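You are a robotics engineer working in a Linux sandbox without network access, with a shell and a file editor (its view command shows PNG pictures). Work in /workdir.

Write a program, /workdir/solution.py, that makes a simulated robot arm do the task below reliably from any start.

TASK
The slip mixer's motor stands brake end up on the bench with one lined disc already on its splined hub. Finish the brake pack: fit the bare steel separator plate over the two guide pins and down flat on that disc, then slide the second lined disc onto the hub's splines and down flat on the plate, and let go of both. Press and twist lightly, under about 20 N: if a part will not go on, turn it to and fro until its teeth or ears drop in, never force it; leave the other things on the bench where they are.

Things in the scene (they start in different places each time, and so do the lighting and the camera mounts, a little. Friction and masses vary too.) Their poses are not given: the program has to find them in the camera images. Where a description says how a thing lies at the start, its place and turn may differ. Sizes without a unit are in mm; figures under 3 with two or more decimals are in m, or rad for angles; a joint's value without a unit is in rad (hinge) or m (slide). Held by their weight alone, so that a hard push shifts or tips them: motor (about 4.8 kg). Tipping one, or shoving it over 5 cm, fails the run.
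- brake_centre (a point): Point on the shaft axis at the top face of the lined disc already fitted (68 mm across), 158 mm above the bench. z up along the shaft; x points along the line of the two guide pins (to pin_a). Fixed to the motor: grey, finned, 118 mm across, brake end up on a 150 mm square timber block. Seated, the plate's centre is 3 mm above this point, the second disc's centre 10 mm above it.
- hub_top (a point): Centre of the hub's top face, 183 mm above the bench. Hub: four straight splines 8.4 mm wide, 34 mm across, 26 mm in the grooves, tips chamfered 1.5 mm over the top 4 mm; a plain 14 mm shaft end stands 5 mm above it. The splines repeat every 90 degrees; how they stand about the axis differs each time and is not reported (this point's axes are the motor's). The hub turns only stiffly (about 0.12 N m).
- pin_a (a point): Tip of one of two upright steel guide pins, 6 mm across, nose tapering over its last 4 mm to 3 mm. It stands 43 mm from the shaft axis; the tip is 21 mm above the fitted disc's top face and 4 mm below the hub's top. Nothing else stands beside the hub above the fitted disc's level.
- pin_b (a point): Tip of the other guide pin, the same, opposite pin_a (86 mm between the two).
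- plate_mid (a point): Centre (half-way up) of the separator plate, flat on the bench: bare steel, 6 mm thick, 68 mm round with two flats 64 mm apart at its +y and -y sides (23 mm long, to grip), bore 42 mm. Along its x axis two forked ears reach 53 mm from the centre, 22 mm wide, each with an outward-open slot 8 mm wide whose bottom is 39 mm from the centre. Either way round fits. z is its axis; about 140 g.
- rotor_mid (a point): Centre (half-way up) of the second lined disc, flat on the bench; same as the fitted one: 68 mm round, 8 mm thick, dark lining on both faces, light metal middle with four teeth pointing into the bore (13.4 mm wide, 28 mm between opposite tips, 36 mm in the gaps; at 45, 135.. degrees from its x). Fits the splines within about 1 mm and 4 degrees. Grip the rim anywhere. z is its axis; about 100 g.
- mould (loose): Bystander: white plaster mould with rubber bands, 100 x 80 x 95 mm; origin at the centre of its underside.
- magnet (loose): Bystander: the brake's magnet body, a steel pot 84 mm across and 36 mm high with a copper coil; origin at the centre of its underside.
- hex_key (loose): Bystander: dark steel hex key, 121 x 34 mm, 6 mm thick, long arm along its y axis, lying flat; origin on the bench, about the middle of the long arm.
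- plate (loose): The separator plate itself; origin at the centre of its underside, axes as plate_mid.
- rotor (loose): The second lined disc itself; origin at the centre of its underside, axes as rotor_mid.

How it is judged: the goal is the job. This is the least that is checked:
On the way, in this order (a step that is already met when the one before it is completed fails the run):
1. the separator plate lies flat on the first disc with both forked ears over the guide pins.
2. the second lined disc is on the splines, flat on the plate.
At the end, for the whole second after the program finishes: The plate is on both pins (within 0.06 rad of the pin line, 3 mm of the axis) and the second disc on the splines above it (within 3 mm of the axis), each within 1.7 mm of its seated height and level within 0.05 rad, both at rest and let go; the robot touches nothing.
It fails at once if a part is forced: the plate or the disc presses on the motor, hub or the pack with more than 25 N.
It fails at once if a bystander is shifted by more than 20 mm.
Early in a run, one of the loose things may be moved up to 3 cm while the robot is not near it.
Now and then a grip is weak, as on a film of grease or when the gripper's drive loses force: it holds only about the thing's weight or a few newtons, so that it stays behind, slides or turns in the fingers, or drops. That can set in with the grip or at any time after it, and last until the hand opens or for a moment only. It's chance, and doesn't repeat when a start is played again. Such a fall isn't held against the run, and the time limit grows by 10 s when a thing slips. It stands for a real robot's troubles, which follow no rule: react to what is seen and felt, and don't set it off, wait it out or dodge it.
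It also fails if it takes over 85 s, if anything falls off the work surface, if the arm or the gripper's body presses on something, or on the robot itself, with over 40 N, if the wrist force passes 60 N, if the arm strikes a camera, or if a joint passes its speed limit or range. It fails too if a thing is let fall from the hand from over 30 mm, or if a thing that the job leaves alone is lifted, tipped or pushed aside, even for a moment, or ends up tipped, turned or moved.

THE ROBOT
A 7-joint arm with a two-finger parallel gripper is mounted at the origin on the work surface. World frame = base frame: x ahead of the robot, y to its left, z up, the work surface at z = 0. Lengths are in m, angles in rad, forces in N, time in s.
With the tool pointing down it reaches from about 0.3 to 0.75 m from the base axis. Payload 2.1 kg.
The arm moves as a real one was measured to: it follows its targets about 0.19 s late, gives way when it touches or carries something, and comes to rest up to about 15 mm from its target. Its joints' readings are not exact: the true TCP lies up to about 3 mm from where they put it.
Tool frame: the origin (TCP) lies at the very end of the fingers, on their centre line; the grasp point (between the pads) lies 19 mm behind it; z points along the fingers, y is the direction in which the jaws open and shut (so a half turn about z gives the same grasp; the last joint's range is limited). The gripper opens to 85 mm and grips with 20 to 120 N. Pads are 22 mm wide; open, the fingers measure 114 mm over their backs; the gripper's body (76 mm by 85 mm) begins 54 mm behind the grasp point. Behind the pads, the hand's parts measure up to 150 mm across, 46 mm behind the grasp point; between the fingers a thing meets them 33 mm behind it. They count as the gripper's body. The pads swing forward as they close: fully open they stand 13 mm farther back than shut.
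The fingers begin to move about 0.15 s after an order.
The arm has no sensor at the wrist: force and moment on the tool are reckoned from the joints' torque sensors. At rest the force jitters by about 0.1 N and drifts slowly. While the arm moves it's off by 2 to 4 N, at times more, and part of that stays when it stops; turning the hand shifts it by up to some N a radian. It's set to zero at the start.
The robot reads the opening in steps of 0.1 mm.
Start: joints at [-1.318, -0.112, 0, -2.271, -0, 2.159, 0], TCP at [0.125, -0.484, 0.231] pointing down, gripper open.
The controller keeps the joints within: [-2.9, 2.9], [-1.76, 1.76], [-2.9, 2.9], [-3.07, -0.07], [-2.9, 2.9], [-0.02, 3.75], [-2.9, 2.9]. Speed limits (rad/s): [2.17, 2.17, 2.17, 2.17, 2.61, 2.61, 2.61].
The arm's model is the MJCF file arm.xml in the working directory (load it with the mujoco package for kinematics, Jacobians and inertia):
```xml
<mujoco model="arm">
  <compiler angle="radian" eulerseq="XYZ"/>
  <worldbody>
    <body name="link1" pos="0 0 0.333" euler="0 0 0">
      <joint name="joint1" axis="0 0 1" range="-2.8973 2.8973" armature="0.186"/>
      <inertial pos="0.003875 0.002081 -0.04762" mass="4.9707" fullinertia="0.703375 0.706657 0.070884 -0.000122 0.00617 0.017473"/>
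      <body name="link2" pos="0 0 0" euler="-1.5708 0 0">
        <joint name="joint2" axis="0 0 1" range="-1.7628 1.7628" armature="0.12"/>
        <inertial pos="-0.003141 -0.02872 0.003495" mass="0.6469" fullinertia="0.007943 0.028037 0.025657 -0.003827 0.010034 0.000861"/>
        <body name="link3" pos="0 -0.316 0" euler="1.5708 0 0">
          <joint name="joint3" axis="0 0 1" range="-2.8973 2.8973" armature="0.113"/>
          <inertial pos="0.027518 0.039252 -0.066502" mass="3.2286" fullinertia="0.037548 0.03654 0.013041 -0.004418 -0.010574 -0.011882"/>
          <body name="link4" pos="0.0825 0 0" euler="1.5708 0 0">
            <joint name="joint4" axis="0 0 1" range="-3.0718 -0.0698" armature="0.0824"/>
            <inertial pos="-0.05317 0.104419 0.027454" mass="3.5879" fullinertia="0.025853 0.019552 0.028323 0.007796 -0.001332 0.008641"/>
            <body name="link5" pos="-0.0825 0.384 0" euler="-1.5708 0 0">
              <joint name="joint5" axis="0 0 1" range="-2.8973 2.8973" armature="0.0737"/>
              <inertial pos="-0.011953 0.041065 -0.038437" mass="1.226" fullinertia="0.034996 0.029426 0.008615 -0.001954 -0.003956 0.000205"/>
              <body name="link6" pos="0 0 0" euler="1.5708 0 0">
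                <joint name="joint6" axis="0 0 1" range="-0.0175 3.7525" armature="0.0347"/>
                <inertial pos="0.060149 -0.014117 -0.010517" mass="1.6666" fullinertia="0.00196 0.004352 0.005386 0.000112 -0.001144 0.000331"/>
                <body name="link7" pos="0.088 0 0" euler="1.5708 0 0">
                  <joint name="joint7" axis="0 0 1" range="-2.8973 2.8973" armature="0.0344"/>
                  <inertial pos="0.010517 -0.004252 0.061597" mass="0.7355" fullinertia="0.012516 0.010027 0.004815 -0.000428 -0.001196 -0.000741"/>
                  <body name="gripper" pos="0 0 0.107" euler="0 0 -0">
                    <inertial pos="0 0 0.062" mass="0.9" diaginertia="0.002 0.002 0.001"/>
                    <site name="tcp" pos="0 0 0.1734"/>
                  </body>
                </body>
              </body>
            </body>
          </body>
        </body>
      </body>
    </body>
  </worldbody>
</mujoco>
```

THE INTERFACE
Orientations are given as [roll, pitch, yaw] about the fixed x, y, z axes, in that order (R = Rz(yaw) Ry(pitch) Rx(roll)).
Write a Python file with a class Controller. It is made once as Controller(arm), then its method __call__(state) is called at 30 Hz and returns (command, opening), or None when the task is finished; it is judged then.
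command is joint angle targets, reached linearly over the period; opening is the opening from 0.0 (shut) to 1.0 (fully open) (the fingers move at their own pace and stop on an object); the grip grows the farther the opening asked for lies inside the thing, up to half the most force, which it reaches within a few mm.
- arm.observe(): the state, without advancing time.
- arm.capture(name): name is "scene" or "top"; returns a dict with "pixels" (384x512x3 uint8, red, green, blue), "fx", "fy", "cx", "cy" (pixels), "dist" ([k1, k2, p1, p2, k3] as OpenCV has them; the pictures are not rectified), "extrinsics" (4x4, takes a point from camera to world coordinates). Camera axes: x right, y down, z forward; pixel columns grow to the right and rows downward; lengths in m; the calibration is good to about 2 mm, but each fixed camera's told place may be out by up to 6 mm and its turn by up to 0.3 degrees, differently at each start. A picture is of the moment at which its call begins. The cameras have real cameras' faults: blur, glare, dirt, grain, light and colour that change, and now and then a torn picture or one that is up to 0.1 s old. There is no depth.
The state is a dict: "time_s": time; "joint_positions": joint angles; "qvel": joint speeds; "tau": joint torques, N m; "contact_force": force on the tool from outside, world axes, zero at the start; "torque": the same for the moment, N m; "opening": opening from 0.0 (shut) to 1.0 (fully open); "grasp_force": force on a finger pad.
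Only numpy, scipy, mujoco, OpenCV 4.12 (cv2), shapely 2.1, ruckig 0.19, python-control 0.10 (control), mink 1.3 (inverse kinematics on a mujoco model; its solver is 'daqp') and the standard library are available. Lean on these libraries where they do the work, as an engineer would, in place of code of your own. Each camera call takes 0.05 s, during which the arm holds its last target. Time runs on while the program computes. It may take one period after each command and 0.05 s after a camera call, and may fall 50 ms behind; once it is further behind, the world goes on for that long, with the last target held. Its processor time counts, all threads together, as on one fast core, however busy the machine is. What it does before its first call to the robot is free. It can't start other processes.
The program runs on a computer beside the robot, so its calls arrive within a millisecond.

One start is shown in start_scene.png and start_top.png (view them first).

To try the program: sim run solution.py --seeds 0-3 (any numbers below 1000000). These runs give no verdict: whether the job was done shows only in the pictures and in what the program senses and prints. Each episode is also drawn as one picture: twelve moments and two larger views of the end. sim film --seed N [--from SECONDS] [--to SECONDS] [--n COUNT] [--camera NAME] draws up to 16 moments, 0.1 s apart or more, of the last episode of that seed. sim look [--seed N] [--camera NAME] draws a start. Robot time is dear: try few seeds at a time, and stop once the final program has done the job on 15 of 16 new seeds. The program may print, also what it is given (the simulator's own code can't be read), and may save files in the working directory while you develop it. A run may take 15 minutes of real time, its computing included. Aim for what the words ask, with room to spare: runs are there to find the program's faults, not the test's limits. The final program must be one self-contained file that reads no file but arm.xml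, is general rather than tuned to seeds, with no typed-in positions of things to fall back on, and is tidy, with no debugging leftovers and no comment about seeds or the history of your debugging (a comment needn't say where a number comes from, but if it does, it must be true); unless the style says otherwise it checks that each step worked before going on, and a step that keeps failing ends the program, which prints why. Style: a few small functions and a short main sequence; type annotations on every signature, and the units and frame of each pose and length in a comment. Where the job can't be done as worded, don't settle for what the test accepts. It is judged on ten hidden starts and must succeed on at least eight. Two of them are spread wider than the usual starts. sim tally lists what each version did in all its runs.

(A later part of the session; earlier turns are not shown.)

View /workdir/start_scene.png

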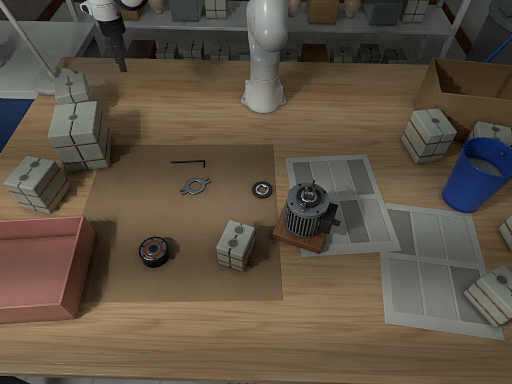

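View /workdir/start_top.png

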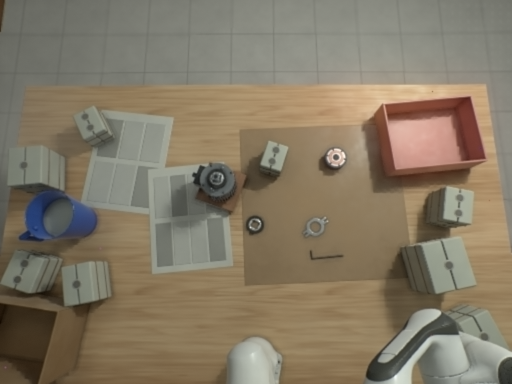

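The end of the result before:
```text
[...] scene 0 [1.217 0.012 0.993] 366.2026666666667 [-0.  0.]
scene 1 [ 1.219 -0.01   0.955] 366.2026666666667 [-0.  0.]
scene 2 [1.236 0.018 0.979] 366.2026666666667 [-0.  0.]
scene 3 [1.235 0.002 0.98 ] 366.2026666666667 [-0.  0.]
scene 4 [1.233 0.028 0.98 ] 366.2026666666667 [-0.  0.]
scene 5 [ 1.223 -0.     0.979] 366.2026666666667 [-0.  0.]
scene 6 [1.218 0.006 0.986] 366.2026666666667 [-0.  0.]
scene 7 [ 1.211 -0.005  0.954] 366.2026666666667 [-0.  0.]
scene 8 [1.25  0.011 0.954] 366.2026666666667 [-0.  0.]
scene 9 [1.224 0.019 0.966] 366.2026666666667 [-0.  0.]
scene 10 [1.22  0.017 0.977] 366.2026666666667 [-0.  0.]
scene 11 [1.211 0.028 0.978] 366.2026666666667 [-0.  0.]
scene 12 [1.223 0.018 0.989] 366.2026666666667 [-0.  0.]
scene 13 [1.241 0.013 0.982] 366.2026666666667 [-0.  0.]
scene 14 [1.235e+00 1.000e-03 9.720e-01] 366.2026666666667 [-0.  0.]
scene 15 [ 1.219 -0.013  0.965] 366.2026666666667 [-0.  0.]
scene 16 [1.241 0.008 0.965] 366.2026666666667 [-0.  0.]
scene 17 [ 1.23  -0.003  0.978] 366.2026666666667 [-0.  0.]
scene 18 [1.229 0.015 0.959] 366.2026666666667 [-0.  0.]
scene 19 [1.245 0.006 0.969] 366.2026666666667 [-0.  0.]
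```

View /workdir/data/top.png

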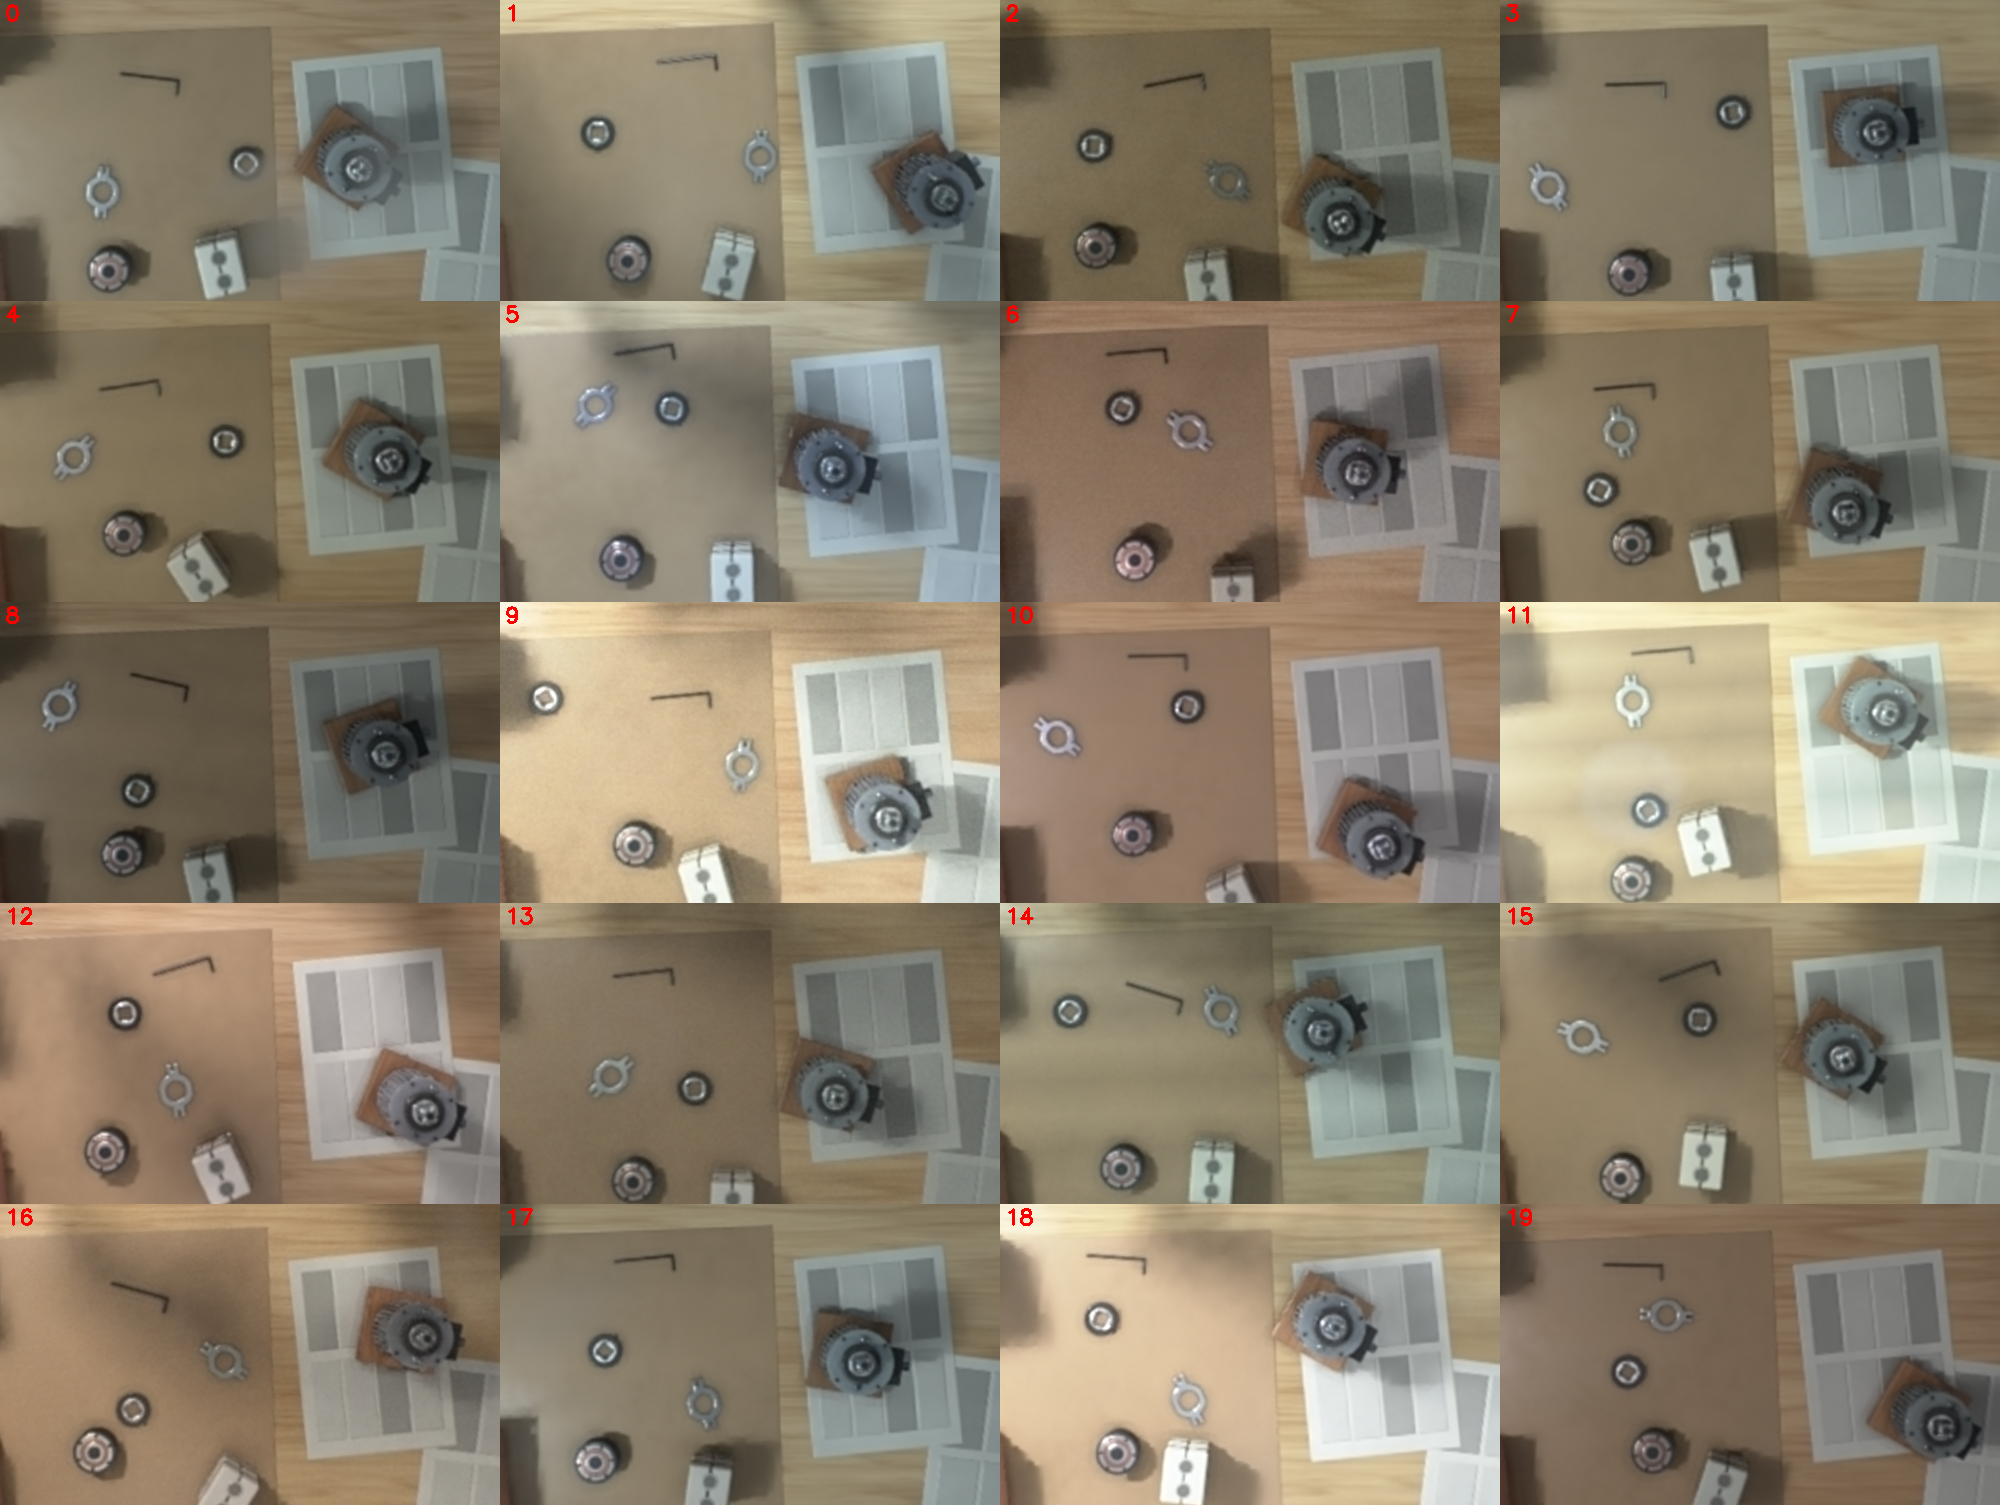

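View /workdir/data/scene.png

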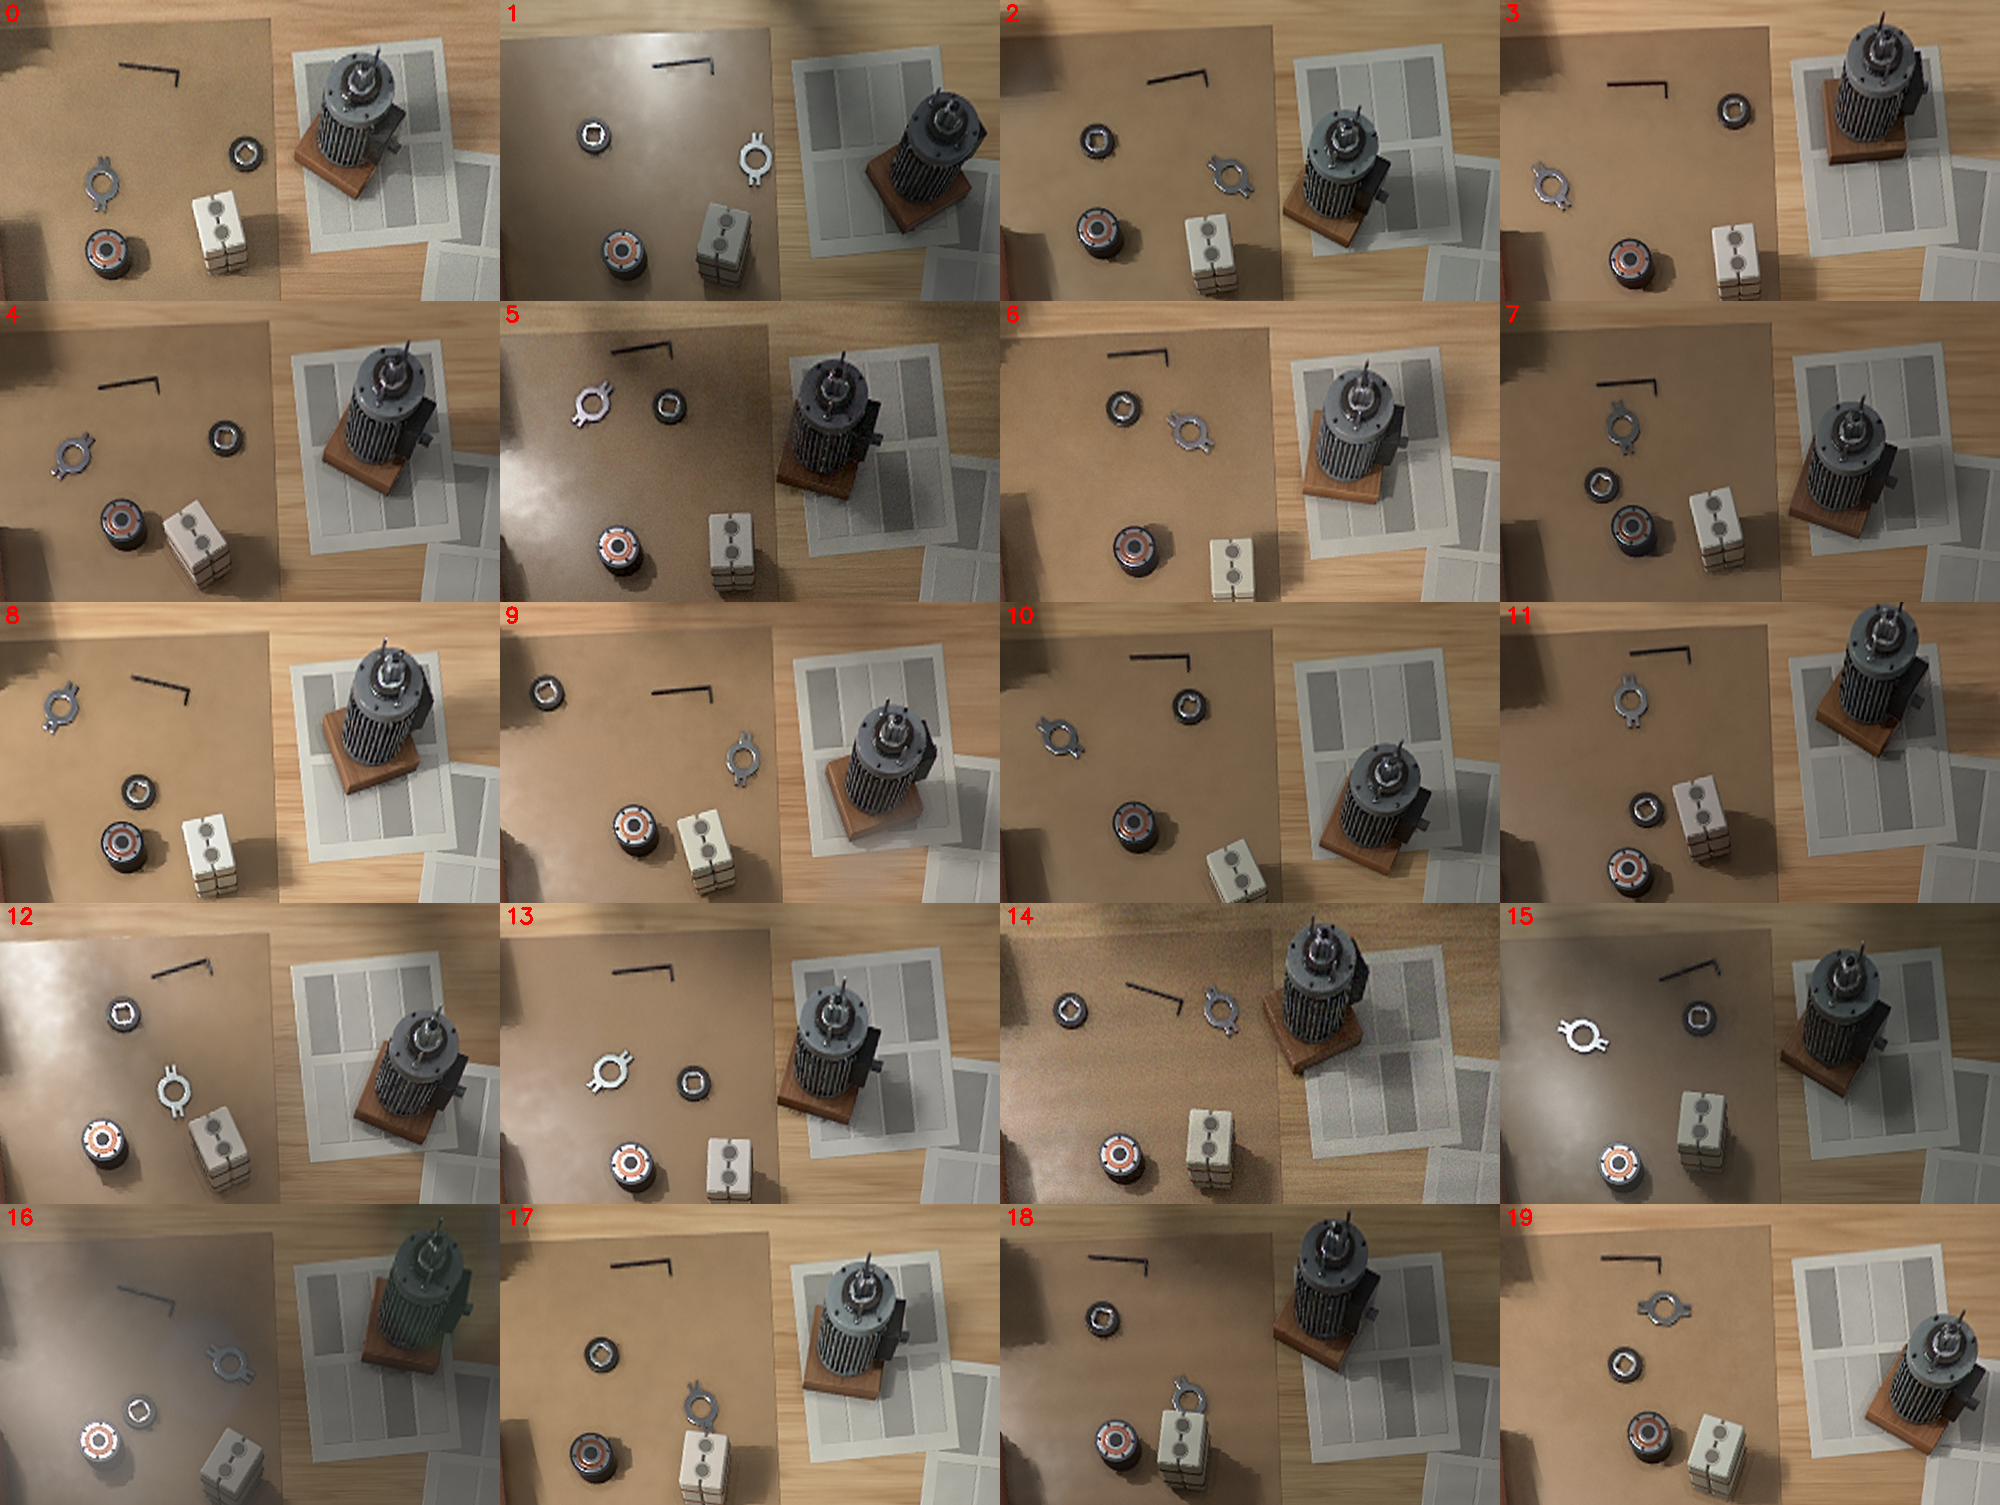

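```bash
cd /workdir; cat > dev/v2.py <<'E'
from common import *
def templ(res):
    g=np.arange(-.06,.0601,res); X,Y=np.meshgrid(g,g,indexing='ij'); r=np.hypot(X,Y)
    t=np.where(r<.021,.9,np.where(r<.034,0.15,.6)).astype(np.float32)
    return cv2.GaussianBlur(t,(0,0),1.2),(r<.056).astype(np.float32)
t,m=templ(.002); out={}
tiles=[]
for s in range(20):
    d=load(s); row=[]
    im=ortho(d['top'],.25,.8,0,.5,.156,.002).mean(2)
    R=cv2.matchTemplate(im,t,cv2.TM_CCOEFF_NORMED,mask=m); i,j=np.unravel_index(R.argmax(),R.shape)
    x,y=.25+.06+i*.002,.06+j*.002; print(s,round(x,3),round(y,3),R.max()); out[s]=(x,y)
    for n in ('top','scene'):
        im=ortho(d[n],x-.08,x+.0799,y-.08,y+.0799,.156,.0005)
        im=im/np.percentile(im[60:260,60:260],98)*230; row.append(im)
    tiles.append(np.hstack(row))
pickle.dump(out,open('data/m.pkl','wb'))
save('data/a.png',np.vstack([np.hstack(tiles[i:i+3]) for i in range(0,18,3)]))
E
python dev/v2.py
```

View /workdir/data/a.png

```text
0 0.512 0.186 0.6740795
1 0.56 0.338 0.6828622
2 0.604 0.158 0.6640714
3 0.45 0.22 0.59245044
4 0.494 0.24 0.587612
5 0.51 0.144 0.6664138
6 0.52 0.184 0.6243288
7 0.584 0.164 0.5314203
8 0.486 0.236 0.5874124
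9 0.596 0.24 0.5891697
10 0.648 0.226 0.6179799
11 0.41 0.234 0.6438904
12 0.584 0.304 0.70784897
13 0.558 0.146 0.693487
14 0.444 0.122 0.62209773
15 0.488 0.16 0.74479634
16 0.448 0.296 0.694934
17 0.498 0.194 0.5970978
18 0.432 0.14 0.65741205
19 0.608 0.33 0.5749564
```

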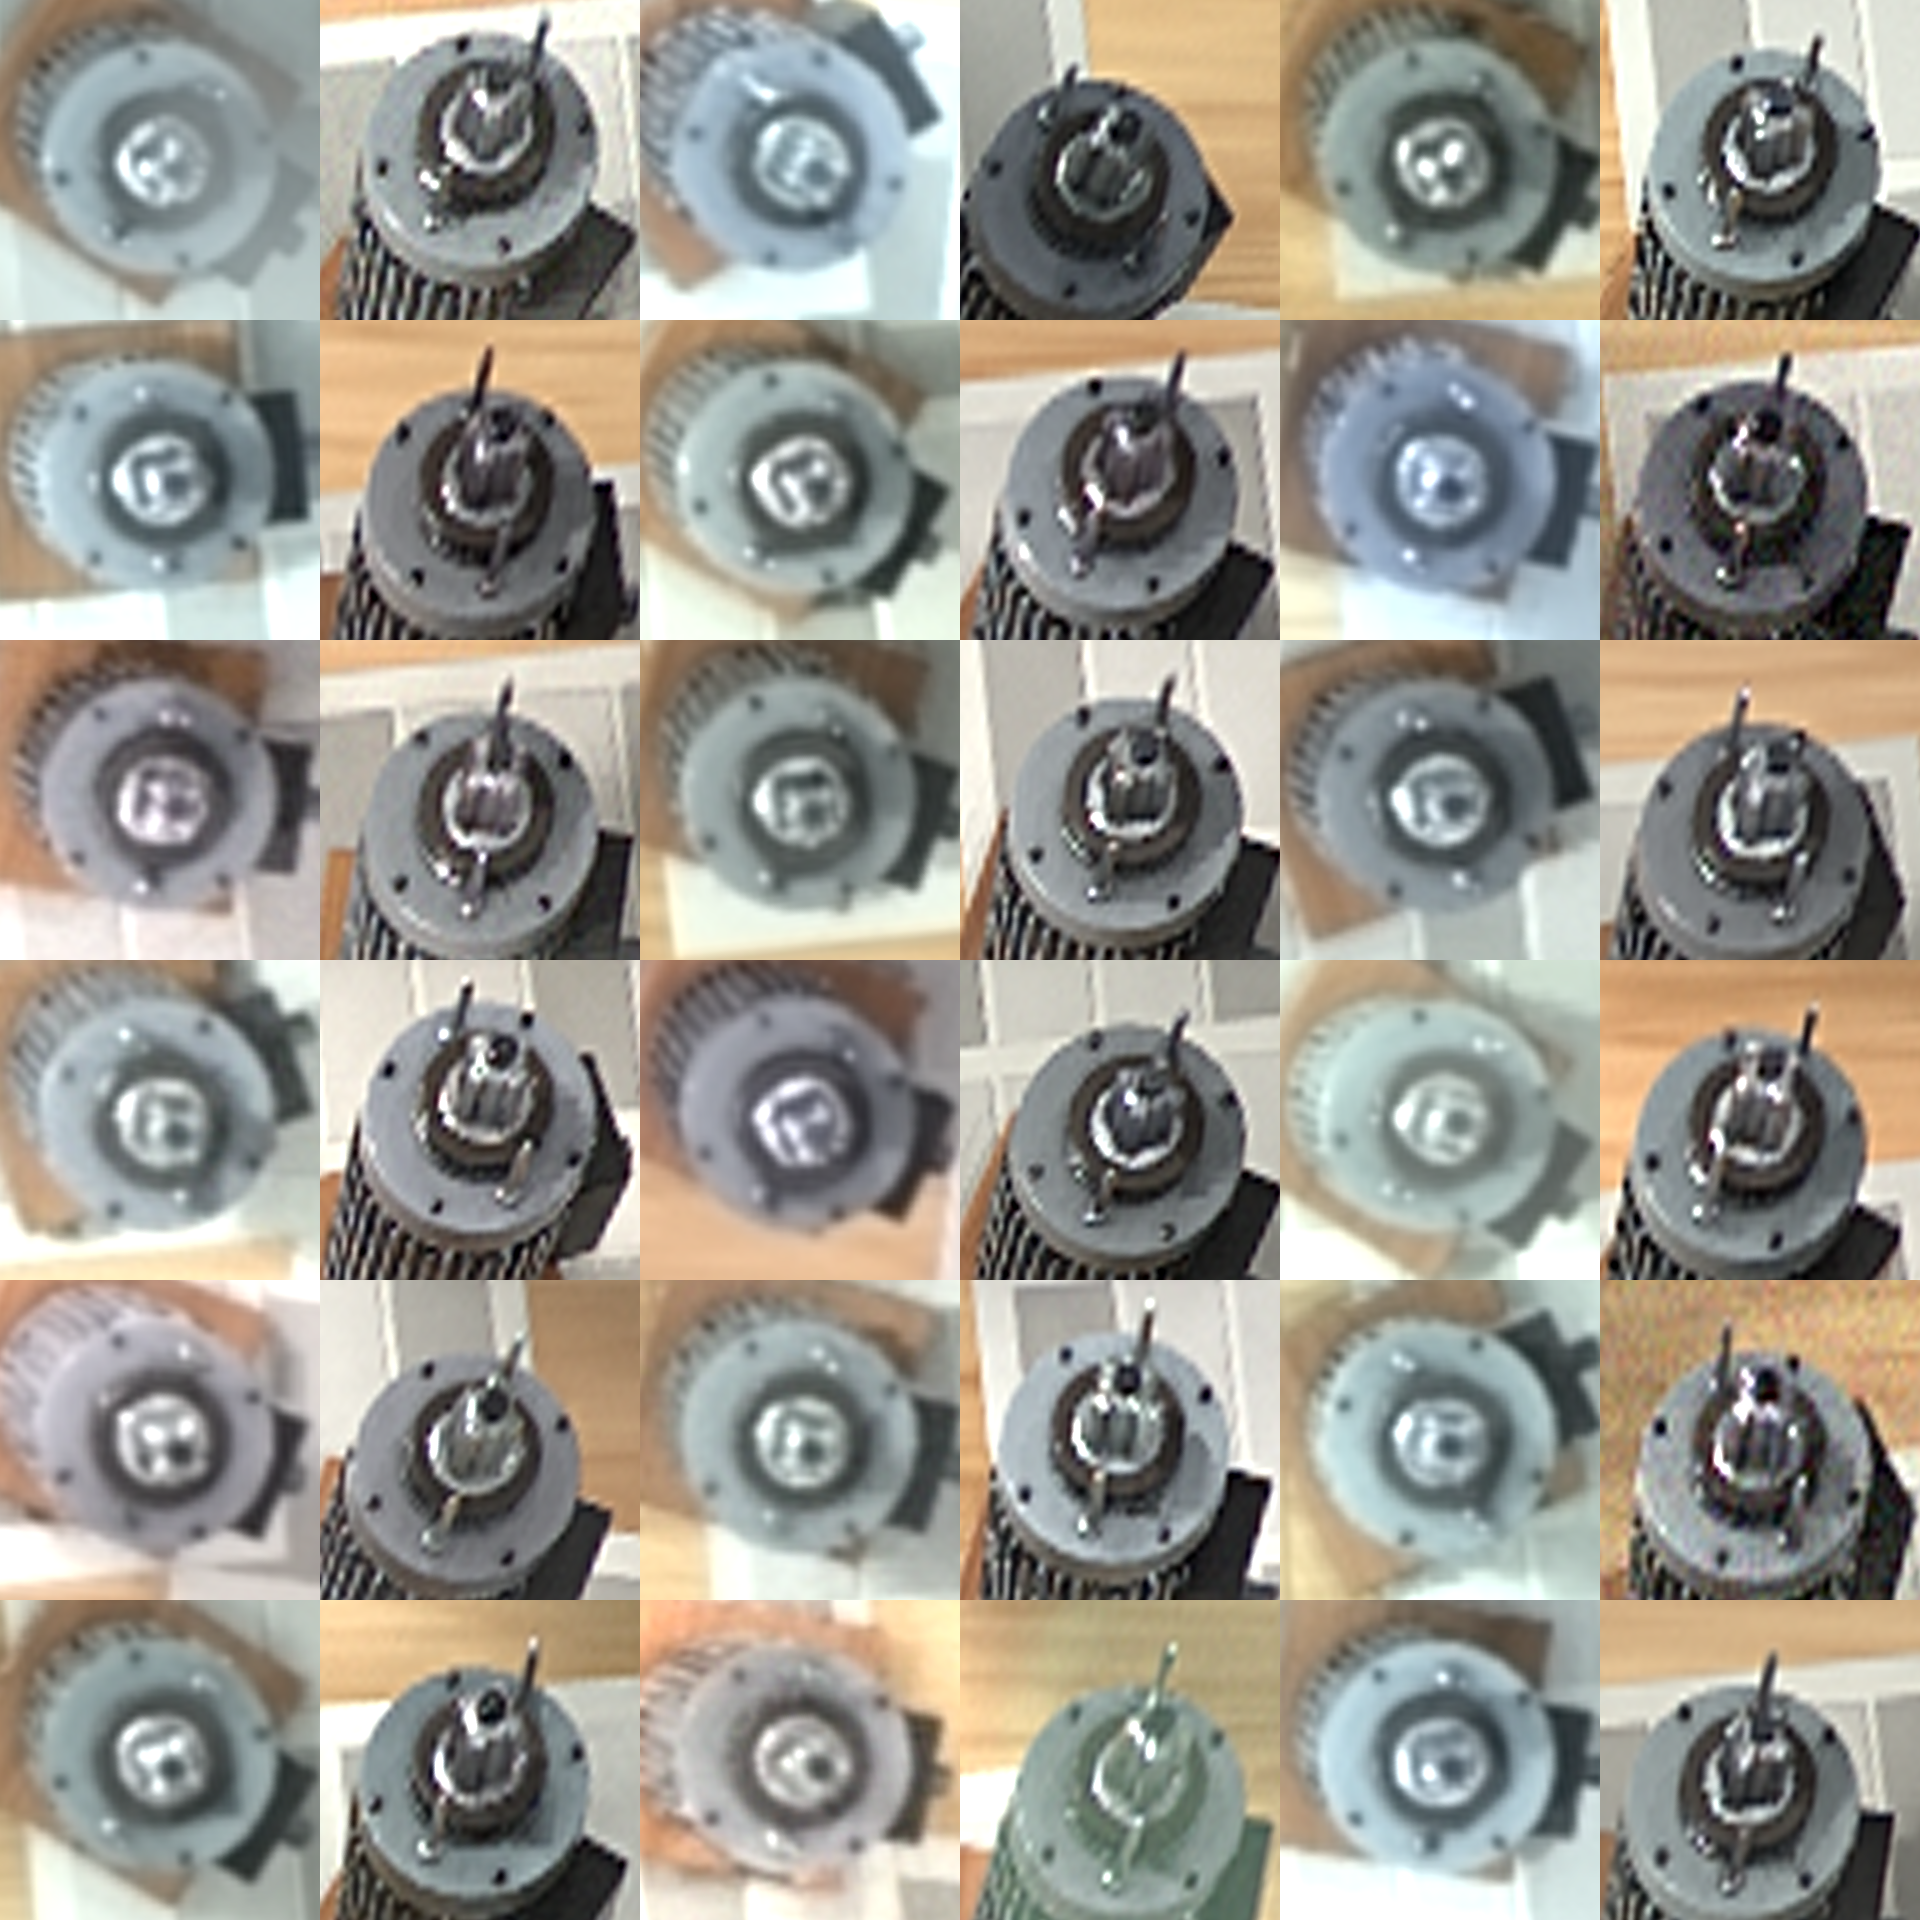

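```bash
cd /workdir; cat > dev/v3.py <<'E'
from common import *
# measure the flange: mean appearance in the motor frame, from bolt fits
from scipy.optimize import minimize
from scipy.ndimage import map_coordinates as mc
M=pickle.load(open('data/m.pkl','rb'))
acc={'top':[],'scene':[]}
for s in range(20):
    d=load(s); x,y=M[s]; out=[]
    for n in ('top','scene'):
        c=d[n]; g=np.log(c['img'].mean(2)+10); blob=cv2.GaussianBlur(g,(0,0),2)-cv2.GaussianBlur(g,(0,0),.7)
        def sc(px,py,a,r=.051):
            b=np.asarray(a)[...,None]+np.pi/4+np.arange(4)*np.pi/2
            P=np.stack(np.broadcast_arrays(np.asarray(px)[...,None]+r*np.cos(b),np.asarray(py)[...,None]+r*np.sin(b),.150),-1)
            uv=proj(c,P); return np.sqrt(np.maximum(mc(blob,[uv[...,1],uv[...,0]],order=3),0)+1e-4).sum(-1)
        w=.02 if n=='scene' else .005
        X,Y,A=np.meshgrid(x+np.arange(-w,w,.001),y+np.arange(-w,w,.001),np.radians(np.arange(-45,45,2.)),indexing='ij')
        S=sc(X,Y,A); k=S.argmax(); p=np.array([X.flat[k],Y.flat[k],A.flat[k],.051])
        sca=np.array([.001,.001,.02,.001])
        r=minimize(lambda v:-sc(*(p+v*sca)),np.zeros(4),method='Nelder-Mead',options=dict(initial_simplex=np.vstack([np.zeros(4),np.eye(4)])))
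        p=p+r.x*sca; out.append(np.r_[p[:2]*1e3,np.degrees(p[2]),p[3]*1e3].round(1))
        u=np.arange(-.11,.11,.0005); U,V=np.meshgrid(u,u,indexing='ij'); ca,sa=np.cos(p[2]),np.sin(p[2])
        uv=proj(c,np.stack([p[0]+ca*U-sa*V,p[1]+sa*U+ca*V,0*U+.15],-1)).astype(np.float32)
        im=cv2.remap(c['img'],uv[...,0],uv[...,1],cv2.INTER_CUBIC); acc[n].append(im/im[150:290,150:290].mean()*100)
    print(s,*out)
save('data/a.png',cv2.resize(np.hstack([np.mean(acc[n],0) for n in acc]),None,fx=2,fy=2))
E
python dev/v3.py
```

View /workdir/data/a.png

```text
0 [512.2 188.4 -33.6  51.7] [499.8 189.1 -32.8  52.1]
1 [560.7 337.5  31.1  51.7] [571.3 327.6  30.7  51.2]
2 [605.2 159.7 -28.3  51.5] [600.5 162.5 -28.9  51.8]
3 [449.7 221.4   5.6  51.6] [453.6 223.2   5.2  51.7]
4 [494.4 241.1 -29.   51.3] [491.9 243.5 -28.6  52. ]
5 [510.  144.8 -14.9  51.6] [511.6 142.2 -14.7  51.8]
6 [519.5 185.7  -8.4  51.4] [525.3 186.6  -8.1  51.7]
7 [584.  165.6 -19.   51.5] [584.  169.8 -19.3  52.1]
8 [485.8 236.9  19.6  51.7] [495.9 236.1  19.9  51.4]
9 [596.9 241.3  19.4  51.2] [588.4 242.4  19.3  51.8]
10 [648.4 227.9 -24.3  51.3] [651.6 233.9 -24.   51.7]
11 [409.  236.2 -32.6  51.7] [414.2 232.1 -32.2  51.9]
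12 [583.7 304.8 -22.2  51.8] [591.5 300.  -22.3  51.4]
13 [558.5 147.2 -16.3  51.7] [555.2 144.7 -16.2  51.8]
14 [445.  123.1  25.   51.5] [448.8 121.5  24.8  51.7]
15 [487.8 161.2 -31.2  52. ] [491.8 159.6 -31.6  51.3]
16 [448.7 296.3 -10.7  51.8] [460.3 304.5 -10.6  51.5]
17 [498.3 194.5  -9.4  51.3] [511.  188.   -9.2  51.9]
18 [432.  141.8 -29.   51.4] [441.3 143.9 -29.1  51.3]
19 [609.3 331.4 -30.4  51.3] [604.6 328.  -30.2  51.6]
```

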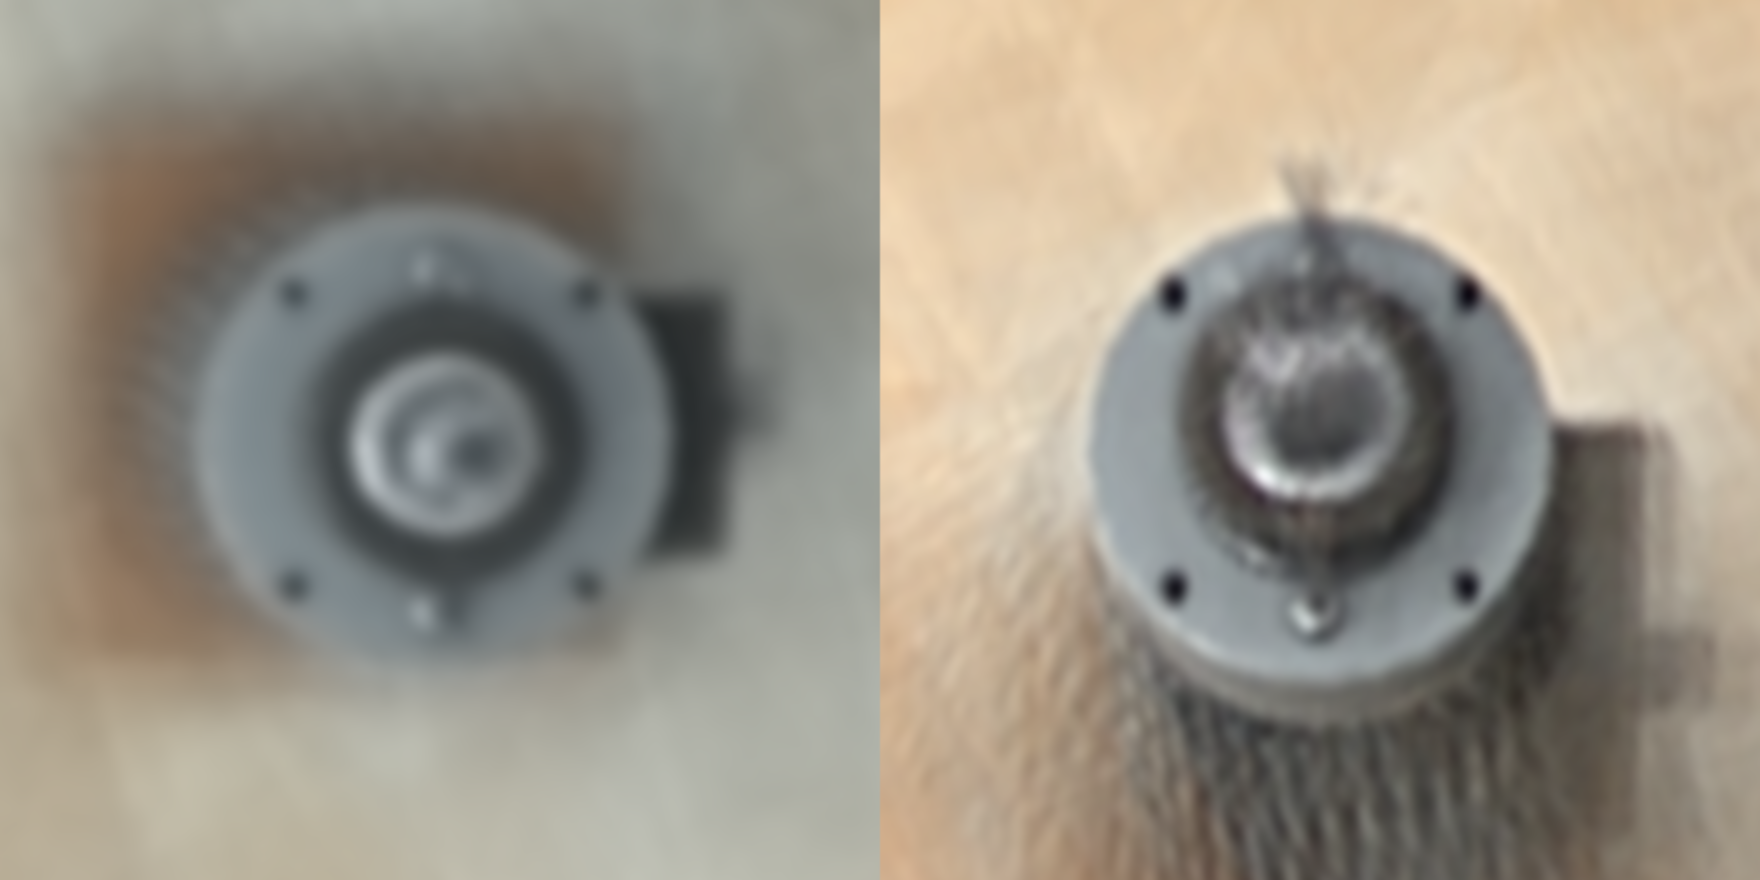

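```bash
cd /workdir; cat > dev/vision.py <<'E'
from __future__ import annotations
from dataclasses import dataclass
from typing import Any, Callable, Generator, Iterable
import cv2, numpy as np
from scipy.ndimage import map_coordinates
from scipy.optimize import least_squares, minimize
from scipy.special import expit
Array = np.ndarray
cv2.setNumThreads(1)

def rot(yaw): c,s=np.cos(yaw),np.sin(yaw); return np.array([[c,-s],[s,c]])
def wrap(a,period): return (a+period/2)%period-period/2

def plate_faces(x,y):
    r,x,y=np.hypot(x,y),abs(x),abs(y)
    solid=np.minimum(np.maximum(r-.034,y-.032),np.maximum(x-.053,y-.011))
    slot=np.maximum(.039-x,y-.004)
    return [np.maximum(solid,np.maximum(-slot,.021-r))]
def disc_faces(x,y):
    # x along a tooth
    r=np.hypot(x,y); u,v=np.maximum(abs(x),abs(y)),np.minimum(abs(x),abs(y))
    bore=np.maximum(r-.018,-np.maximum(.014-u,v-.0067))
    return [np.maximum(r-.034,-bore),np.maximum(r-.0225,-bore)]
@dataclass
class Part:
    name:str; faces:Callable; thick:float; reach:float; period:float; shades:tuple
PLATE=Part('plate',plate_faces,.006,.055,np.pi,(1,))
DISC=Part('disc',disc_faces,.008,.034,np.pi/2,(-1,2))

class View:
    def __init__(s,shots):
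        c=shots[0]
        s.image=np.median([x['pixels'] for x in shots],0).astype(np.float32)
        s.K=np.array([[c['fx'],0,c['cx']],[0,c['fy'],c['cy']],[0,0,1]]); s.dist=np.asarray(c['dist'],float)
        s.R,s.eye=c['extrinsics'][:3,:3],c['extrinsics'][:3,3]
    def project(s,xy,z):
        p=(np.concatenate([xy,np.full(xy.shape[:-1]+(1,),z)],-1)-s.eye)@s.R
        n=p[...,:2]/p[...,2:]; r2=(n*n).sum(-1,keepdims=True); k1,k2,_,_,k3=s.dist
        return n*(1+r2*(k1+r2*(k2+r2*k3)))*s.K.diagonal()[:2]+s.K[:2,2]
    def cast(s,uv,z):
        n=cv2.undistortPoints(uv.reshape(-1,1,2).astype(float),s.K,s.dist)[:,0]
        ray=np.c_[n,np.ones(len(n))]@s.R.T
        return s.eye[:2]+ray[:,:2]*(z-s.eye[2])/ray[:,2:]
    def plan(s,xy,z):
        uv=s.project(xy,z).astype(np.float32)
        return cv2.remap(s.image,uv,None,cv2.INTER_LINEAR,borderMode=cv2.BORDER_REPLICATE)
CELL=.0025
def grid(x0,x1,y0,y1,cell=CELL): return np.stack(np.meshgrid(np.arange(x0,x1+cell/2,cell),np.arange(y0,y1+cell/2,cell),indexing='ij'),-1)
BENCH=grid(.2,.85,-.55,.55)
STAMP=grid(-.065,.065,-.065,.065)
def inside(d,blur=.0012): return expit(-d/blur)
def channels(im):
    l=np.log(im+15); return np.stack([l.mean(-1),3*(l[...,2]-l[...,0])],-1)
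def correlate(im,pattern,window,floor=.02):
    w=(window/window.sum()).astype(np.float32)
    p=pattern-(pattern*w).sum(); p/=np.sqrt((p*p*w).sum())
    mean=cv2.filter2D(im,-1,w); var=cv2.filter2D(im*im,-1,w)-mean**2
    return cv2.filter2D(im,-1,(p*w).astype(np.float32)),np.maximum(var,0)+floor**2

def part_scores(view,part,z):
    im=channels(view.plan(BENCH,z)); yaws=np.arange(0,part.period,np.pi/12) if part is PLATE else np.arange(0,part.period,np.pi/4); out=[]
    for a in yaws:
        f=part.faces(*np.moveaxis(STAMP@rot(a),-1,0))
        cov,var=correlate(im,sum(k*inside(d) for k,d in zip(part.shades,f)),f[0]<.010)
        if part is PLATE: out.append(np.sqrt((cov**2).sum(-1)/var.sum(-1)))
        else: out.append(cov[...,0]/np.sqrt(var[...,0]))
    return np.max(out,0),yaws[np.argmax(out,0)]

def fit_part(view,part,pose,z):
    u0,v0=view.project(pose[:2],z).round().astype(int)
    uv=grid(u0-28,u0+28,v0-28,v0+28,1).reshape(-1,2).astype(int)
    uv=uv[((uv>=0)&(uv<view.image.shape[1::-1])).all(1)]
    top=view.cast(uv,z); near=part.faces(*((top-pose[:2])@rot(pose[2])).T)[0]<.011
    uv,top=uv[near],top[near]; low=view.cast(uv,z-part.thick)
    col=view.image[uv[:,1],uv[:,0]]; col=channels(col)
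    ground=np.c_[np.ones(len(top)),top-pose[:2]]
    def resid(p):
        f=[inside(d,.001) for d in part.faces(*((top-p[:2])@rot(p[2])).T)]
        wall=np.maximum(inside(part.faces(*((low-p[:2])@rot(p[2])).T)[0],.001)-f[0],0)
        A=np.column_stack([ground,wall,*f])
        return (col-A@np.linalg.lstsq(A,col,rcond=None)[0]).ravel()
    r=least_squares(resid,pose,x_scale=[.001,.001,.03],diff_step=None,max_nfev=15,xtol=1e-4,ftol=1e-3)
    flat=col-ground@np.linalg.lstsq(ground,col,rcond=None)[0]
    return r.x,1-(r.fun**2).sum()/(flat**2).sum()
E
cat > dev/v4.py <<'E'
from common import *
from vision import *
import time
tiles=[]
for s in range(20):
    d=load(s); V=[View(d[n]['frames']) for n in ('top','scene')]
    for part in (PLATE,DISC):
        t=time.time(); o=[]
        S=[part_scores(v,part,part.thick) for v in V]
        k=cv2.getStructuringElement(cv2.MORPH_ELLIPSE,(9,9))
        tot=sum(cv2.dilate(a,k) for a,_ in S); i,j=np.unravel_index(tot.argmax(),tot.shape); best=tot.max()
        far=np.linalg.norm(BENCH-BENCH[i,j],axis=-1)>.04
        P=[]
        for v,(a,y) in zip(V,S):
            ii=np.unravel_index(np.where(far,-1,a).argmax(),a.shape)
            p,q=fit_part(v,part,np.r_[BENCH[ii],y[ii]],part.thick); P.append(p)
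            jj=np.unravel_index(np.where(far,a,-1).argmax(),a.shape); _,q2=fit_part(v,part,np.r_[BENCH[jj],y[jj]],part.thick)
            o.append(f'{a[ii]:.2f}/{a[far].max():.2f} q{q:.2f}/{q2:.2f}')
        dd=P[1]-P[0]
        print(s,part.name,f'{best:.2f}/{tot[far].max():.2f}',*o,(P[0][:2]*1e3).round(1),np.degrees(P[0][2]).round(1),'d',(dd[:2]*1e3).round(1),np.degrees(wrap(dd[2],part.period)).round(1),round(time.time()-t,2))
E
python dev/v4.py | sort -k2,2 -s
```

```text
0 disc 1.51/0.72 0.70/0.59 q0.65/0.43 0.81/0.33 q0.77/0.12 [525.1  -9.4] 44.8 d [-13.3   0.2] 2.3 0.42
1 disc 1.33/0.64 0.83/0.55 q0.74/0.34 0.50/0.32 q0.71/0.11 [ 463.8 -303.4] -3.7 d [10.8 -7.9] 0.3 0.53
2 disc 1.50/0.79 0.82/0.50 q0.74/0.32 0.68/0.39 q0.72/0.20 [ 490.6 -311.8] -2.9 d [-4.1  7.5] -0.5 0.5
3 disc 1.55/0.62 0.80/0.49 q0.73/0.40 0.75/0.32 q0.75/0.21 [423.7 -36. ] 7.5 d [2.5 3.3] 2.4 0.49
4 disc 1.62/0.63 0.87/0.47 q0.75/0.39 0.75/0.33 q0.79/0.59 [479.8 -50.3] -4.1 d [-1.4  0.5] -1.9 0.39
5 disc 1.57/0.71 0.83/0.52 q0.73/0.37 0.75/0.33 q0.75/0.20 [ 413.8 -156.4] -5.4 d [ 1.2 -4.6] -4.1 0.47
6 disc 1.63/0.63 0.83/0.47 q0.74/0.39 0.80/0.37 q0.81/0.28 [ 414.2 -254.9] 53.7 d [5.6 2.6] 13.2 0.38
7 disc 1.60/0.65 0.83/0.41 q0.76/0.43 0.77/0.35 q0.79/0.08 [ 575.8 -299.7] 61.8 d [-4.3  4.3] 3.5 0.5
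8 disc 1.63/0.66 0.84/0.43 q0.72/0.42 0.79/0.37 q0.82/0.11 [ 575.8 -224.6] 54.7 d [7.7 2.4] 8.6 0.37
9 disc 1.46/0.76 0.76/0.49 q0.77/0.42 0.70/0.43 q0.78/0.11 [ 391.4 -408.5] 38.1 d [-5.6  3.3] -3.7 0.47
10 disc 1.56/0.63 0.81/0.46 q0.72/0.44 0.75/0.33 q0.78/0.21 [ 409.2 -126.7] -7.5 d [4.6 5.7] -8.7 0.46
11 disc 1.53/0.66 0.81/0.54 q0.75/0.42 0.72/0.38 q0.78/0.19 [ 614.7 -203.8] 41.5 d [ 3.9 -3.1] -9.0 0.45
12 disc 1.53/0.65 0.88/0.54 q0.75/0.40 0.65/0.33 q0.69/0.21 [ 419.4 -249.6] 7.1 d [ 7.5 -2.5] 1.6 0.42
13 disc 1.68/0.68 0.88/0.56 q0.76/0.42 0.80/0.33 q0.83/0.28 [ 569.4 -111.1] 5.2 d [-5.5 -1.7] -0.9 0.42
14 disc 1.53/0.75 0.87/0.52 q0.75/0.37 0.67/0.44 q0.69/0.10 [ 415.2 -359.5] 46.1 d [4.4 1.5] 1.7 0.41
15 disc 1.70/0.68 0.89/0.57 q0.80/0.42 0.81/0.32 q0.84/0.21 [ 431.8 -101.3] -1.6 d [ 2.8 -0.2] -0.7 0.48
16 disc 1.47/0.71 0.87/0.55 q0.78/0.37 0.60/0.31 q0.76/0.20 [ 609.1 -233.5] 32.8 d [ 8.8 12.9] -2.5 0.4
17 disc 1.67/0.65 0.88/0.51 q0.75/0.36 0.79/0.35 q0.82/0.14 [ 492.9 -289.7] 47.6 d [12.8 -6. ] 1.0 0.44
18 disc 1.43/0.92 0.79/0.55 q0.75/0.41 0.63/0.50 q0.71/0.09 [ 429.  -296.5] -8.9 d [5.6 3.3] 1.3 0.45
19 disc 1.66/0.74 0.89/0.46 q0.79/0.44 0.77/0.37 q0.82/0.13 [ 534.2 -244.5] 50.4 d [-8.7 -4.9] 7.8 0.46
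0 plate 1.67/0.99 0.78/0.45 q0.71/0.22 0.89/0.54 q0.90/0.32 [ 582.8 -294.9] -3.3 d [-12.5  -0.3] -0.9 2.08
1 plate 1.63/1.03 0.78/0.55 q0.68/0.33 0.85/0.49 q0.87/0.23 [513.3  19.1] -2.2 d [ 7.8 -8.3] -1.4 2.38
2 plate 1.62/0.99 0.78/0.48 q0.67/0.26 0.85/0.51 q0.86/0.26 [561.1 -45.1] 49.0 d [-5.4  5.7] 1.3 2.2
3 plate 1.63/1.04 0.78/0.52 q0.75/0.33 0.84/0.51 q0.86/0.27 [ 572.6 -402.2] 35.0 d [1.9 5.9] 0.1 2.27
4 plate 1.66/1.05 0.81/0.48 q0.77/0.26 0.85/0.57 q0.87/0.33 [ 511.8 -351.9] 139.1 d [ 1.  -0.8] 0.4 1.96
5 plate 1.54/1.10 0.76/0.57 q0.66/0.36 0.78/0.53 q0.80/0.29 [ 408.1 -308.8] 136.7 d [ 1.4 -5.3] 2.9 2.2
6 plate 1.59/1.02 0.77/0.46 q0.76/0.23 0.82/0.56 q0.89/0.34 [ 460.7 -122.6] 51.5 d [4.6 2.7] 0.3 2.13
7 plate 1.73/1.02 0.83/0.45 q0.76/0.23 0.90/0.57 q0.89/0.33 [ 460.8 -259.4] 13.1 d [-4.8  5.3] -0.4 2.26
8 plate 1.73/1.03 0.83/0.47 q0.76/0.26 0.91/0.56 q0.88/0.33 [ 406.8 -380.2] 150.9 d [7.6 3.3] 0.9 2.23
9 plate 1.59/0.94 0.77/0.43 q0.64/0.27 0.82/0.52 q0.90/0.27 [525.4 -17.3] -1.1 d [-8.1  3.1] -6.0 2.18
10 plate 1.58/1.01 0.77/0.48 q0.76/0.32 0.81/0.53 q0.82/0.29 [ 468.8 -384.8] 52.4 d [5.3 6.1] 0.5 2.36
11 plate 1.64/1.12 0.81/0.58 q0.78/0.36 0.83/0.54 q0.90/0.29 [ 397.2 -234.6] 5.9 d [ 3.3 -2.8] 0.2 2.08
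12 plate 1.64/0.96 0.81/0.45 q0.78/0.23 0.82/0.50 q0.89/0.24 [ 573.5 -148.8] 9.4 d [ 5.9 -2.5] 0.2 2.12
13 plate 1.66/1.07 0.82/0.49 q0.75/0.26 0.85/0.57 q0.80/0.32 [ 545.6 -278.1] 131.8 d [-5.7  0.1] -0.0 1.98
14 plate 1.69/1.03 0.81/0.54 q0.70/0.31 0.88/0.49 q0.83/0.24 [414.6 -58. ] 29.2 d [ 3.8 -0.6] -1.0 2.08
15 plate 1.56/1.08 0.81/0.49 q0.79/0.28 0.75/0.58 q0.76/0.37 [ 466.6 -333.9] 65.6 d [2.3 0.9] -0.0 2.2
16 plate 1.53/0.93 0.80/0.46 q0.75/0.23 0.73/0.48 q0.79/0.27 [513.2 -51.9] 54.7 d [ 9. 12.] 0.1 2.02
17 plate 1.62/1.05 0.78/0.50 q0.67/0.28 0.84/0.55 q0.79/0.32 [598.7 -92.9] 16.5 d [12.  -5.5] 1.0 1.95
18 plate 1.48/1.04 0.79/0.52 q0.70/0.30 0.69/0.51 q0.63/0.26 [ 590.8 -123.6] 25.4 d [6.  2.1] -2.0 1.92
19 plate 1.69/1.01 0.82/0.48 q0.74/0.27 0.87/0.53 q0.86/0.29 [ 422.  -167.7] 87.9 d [-9.7 -3.7] -1.7 2.21
```

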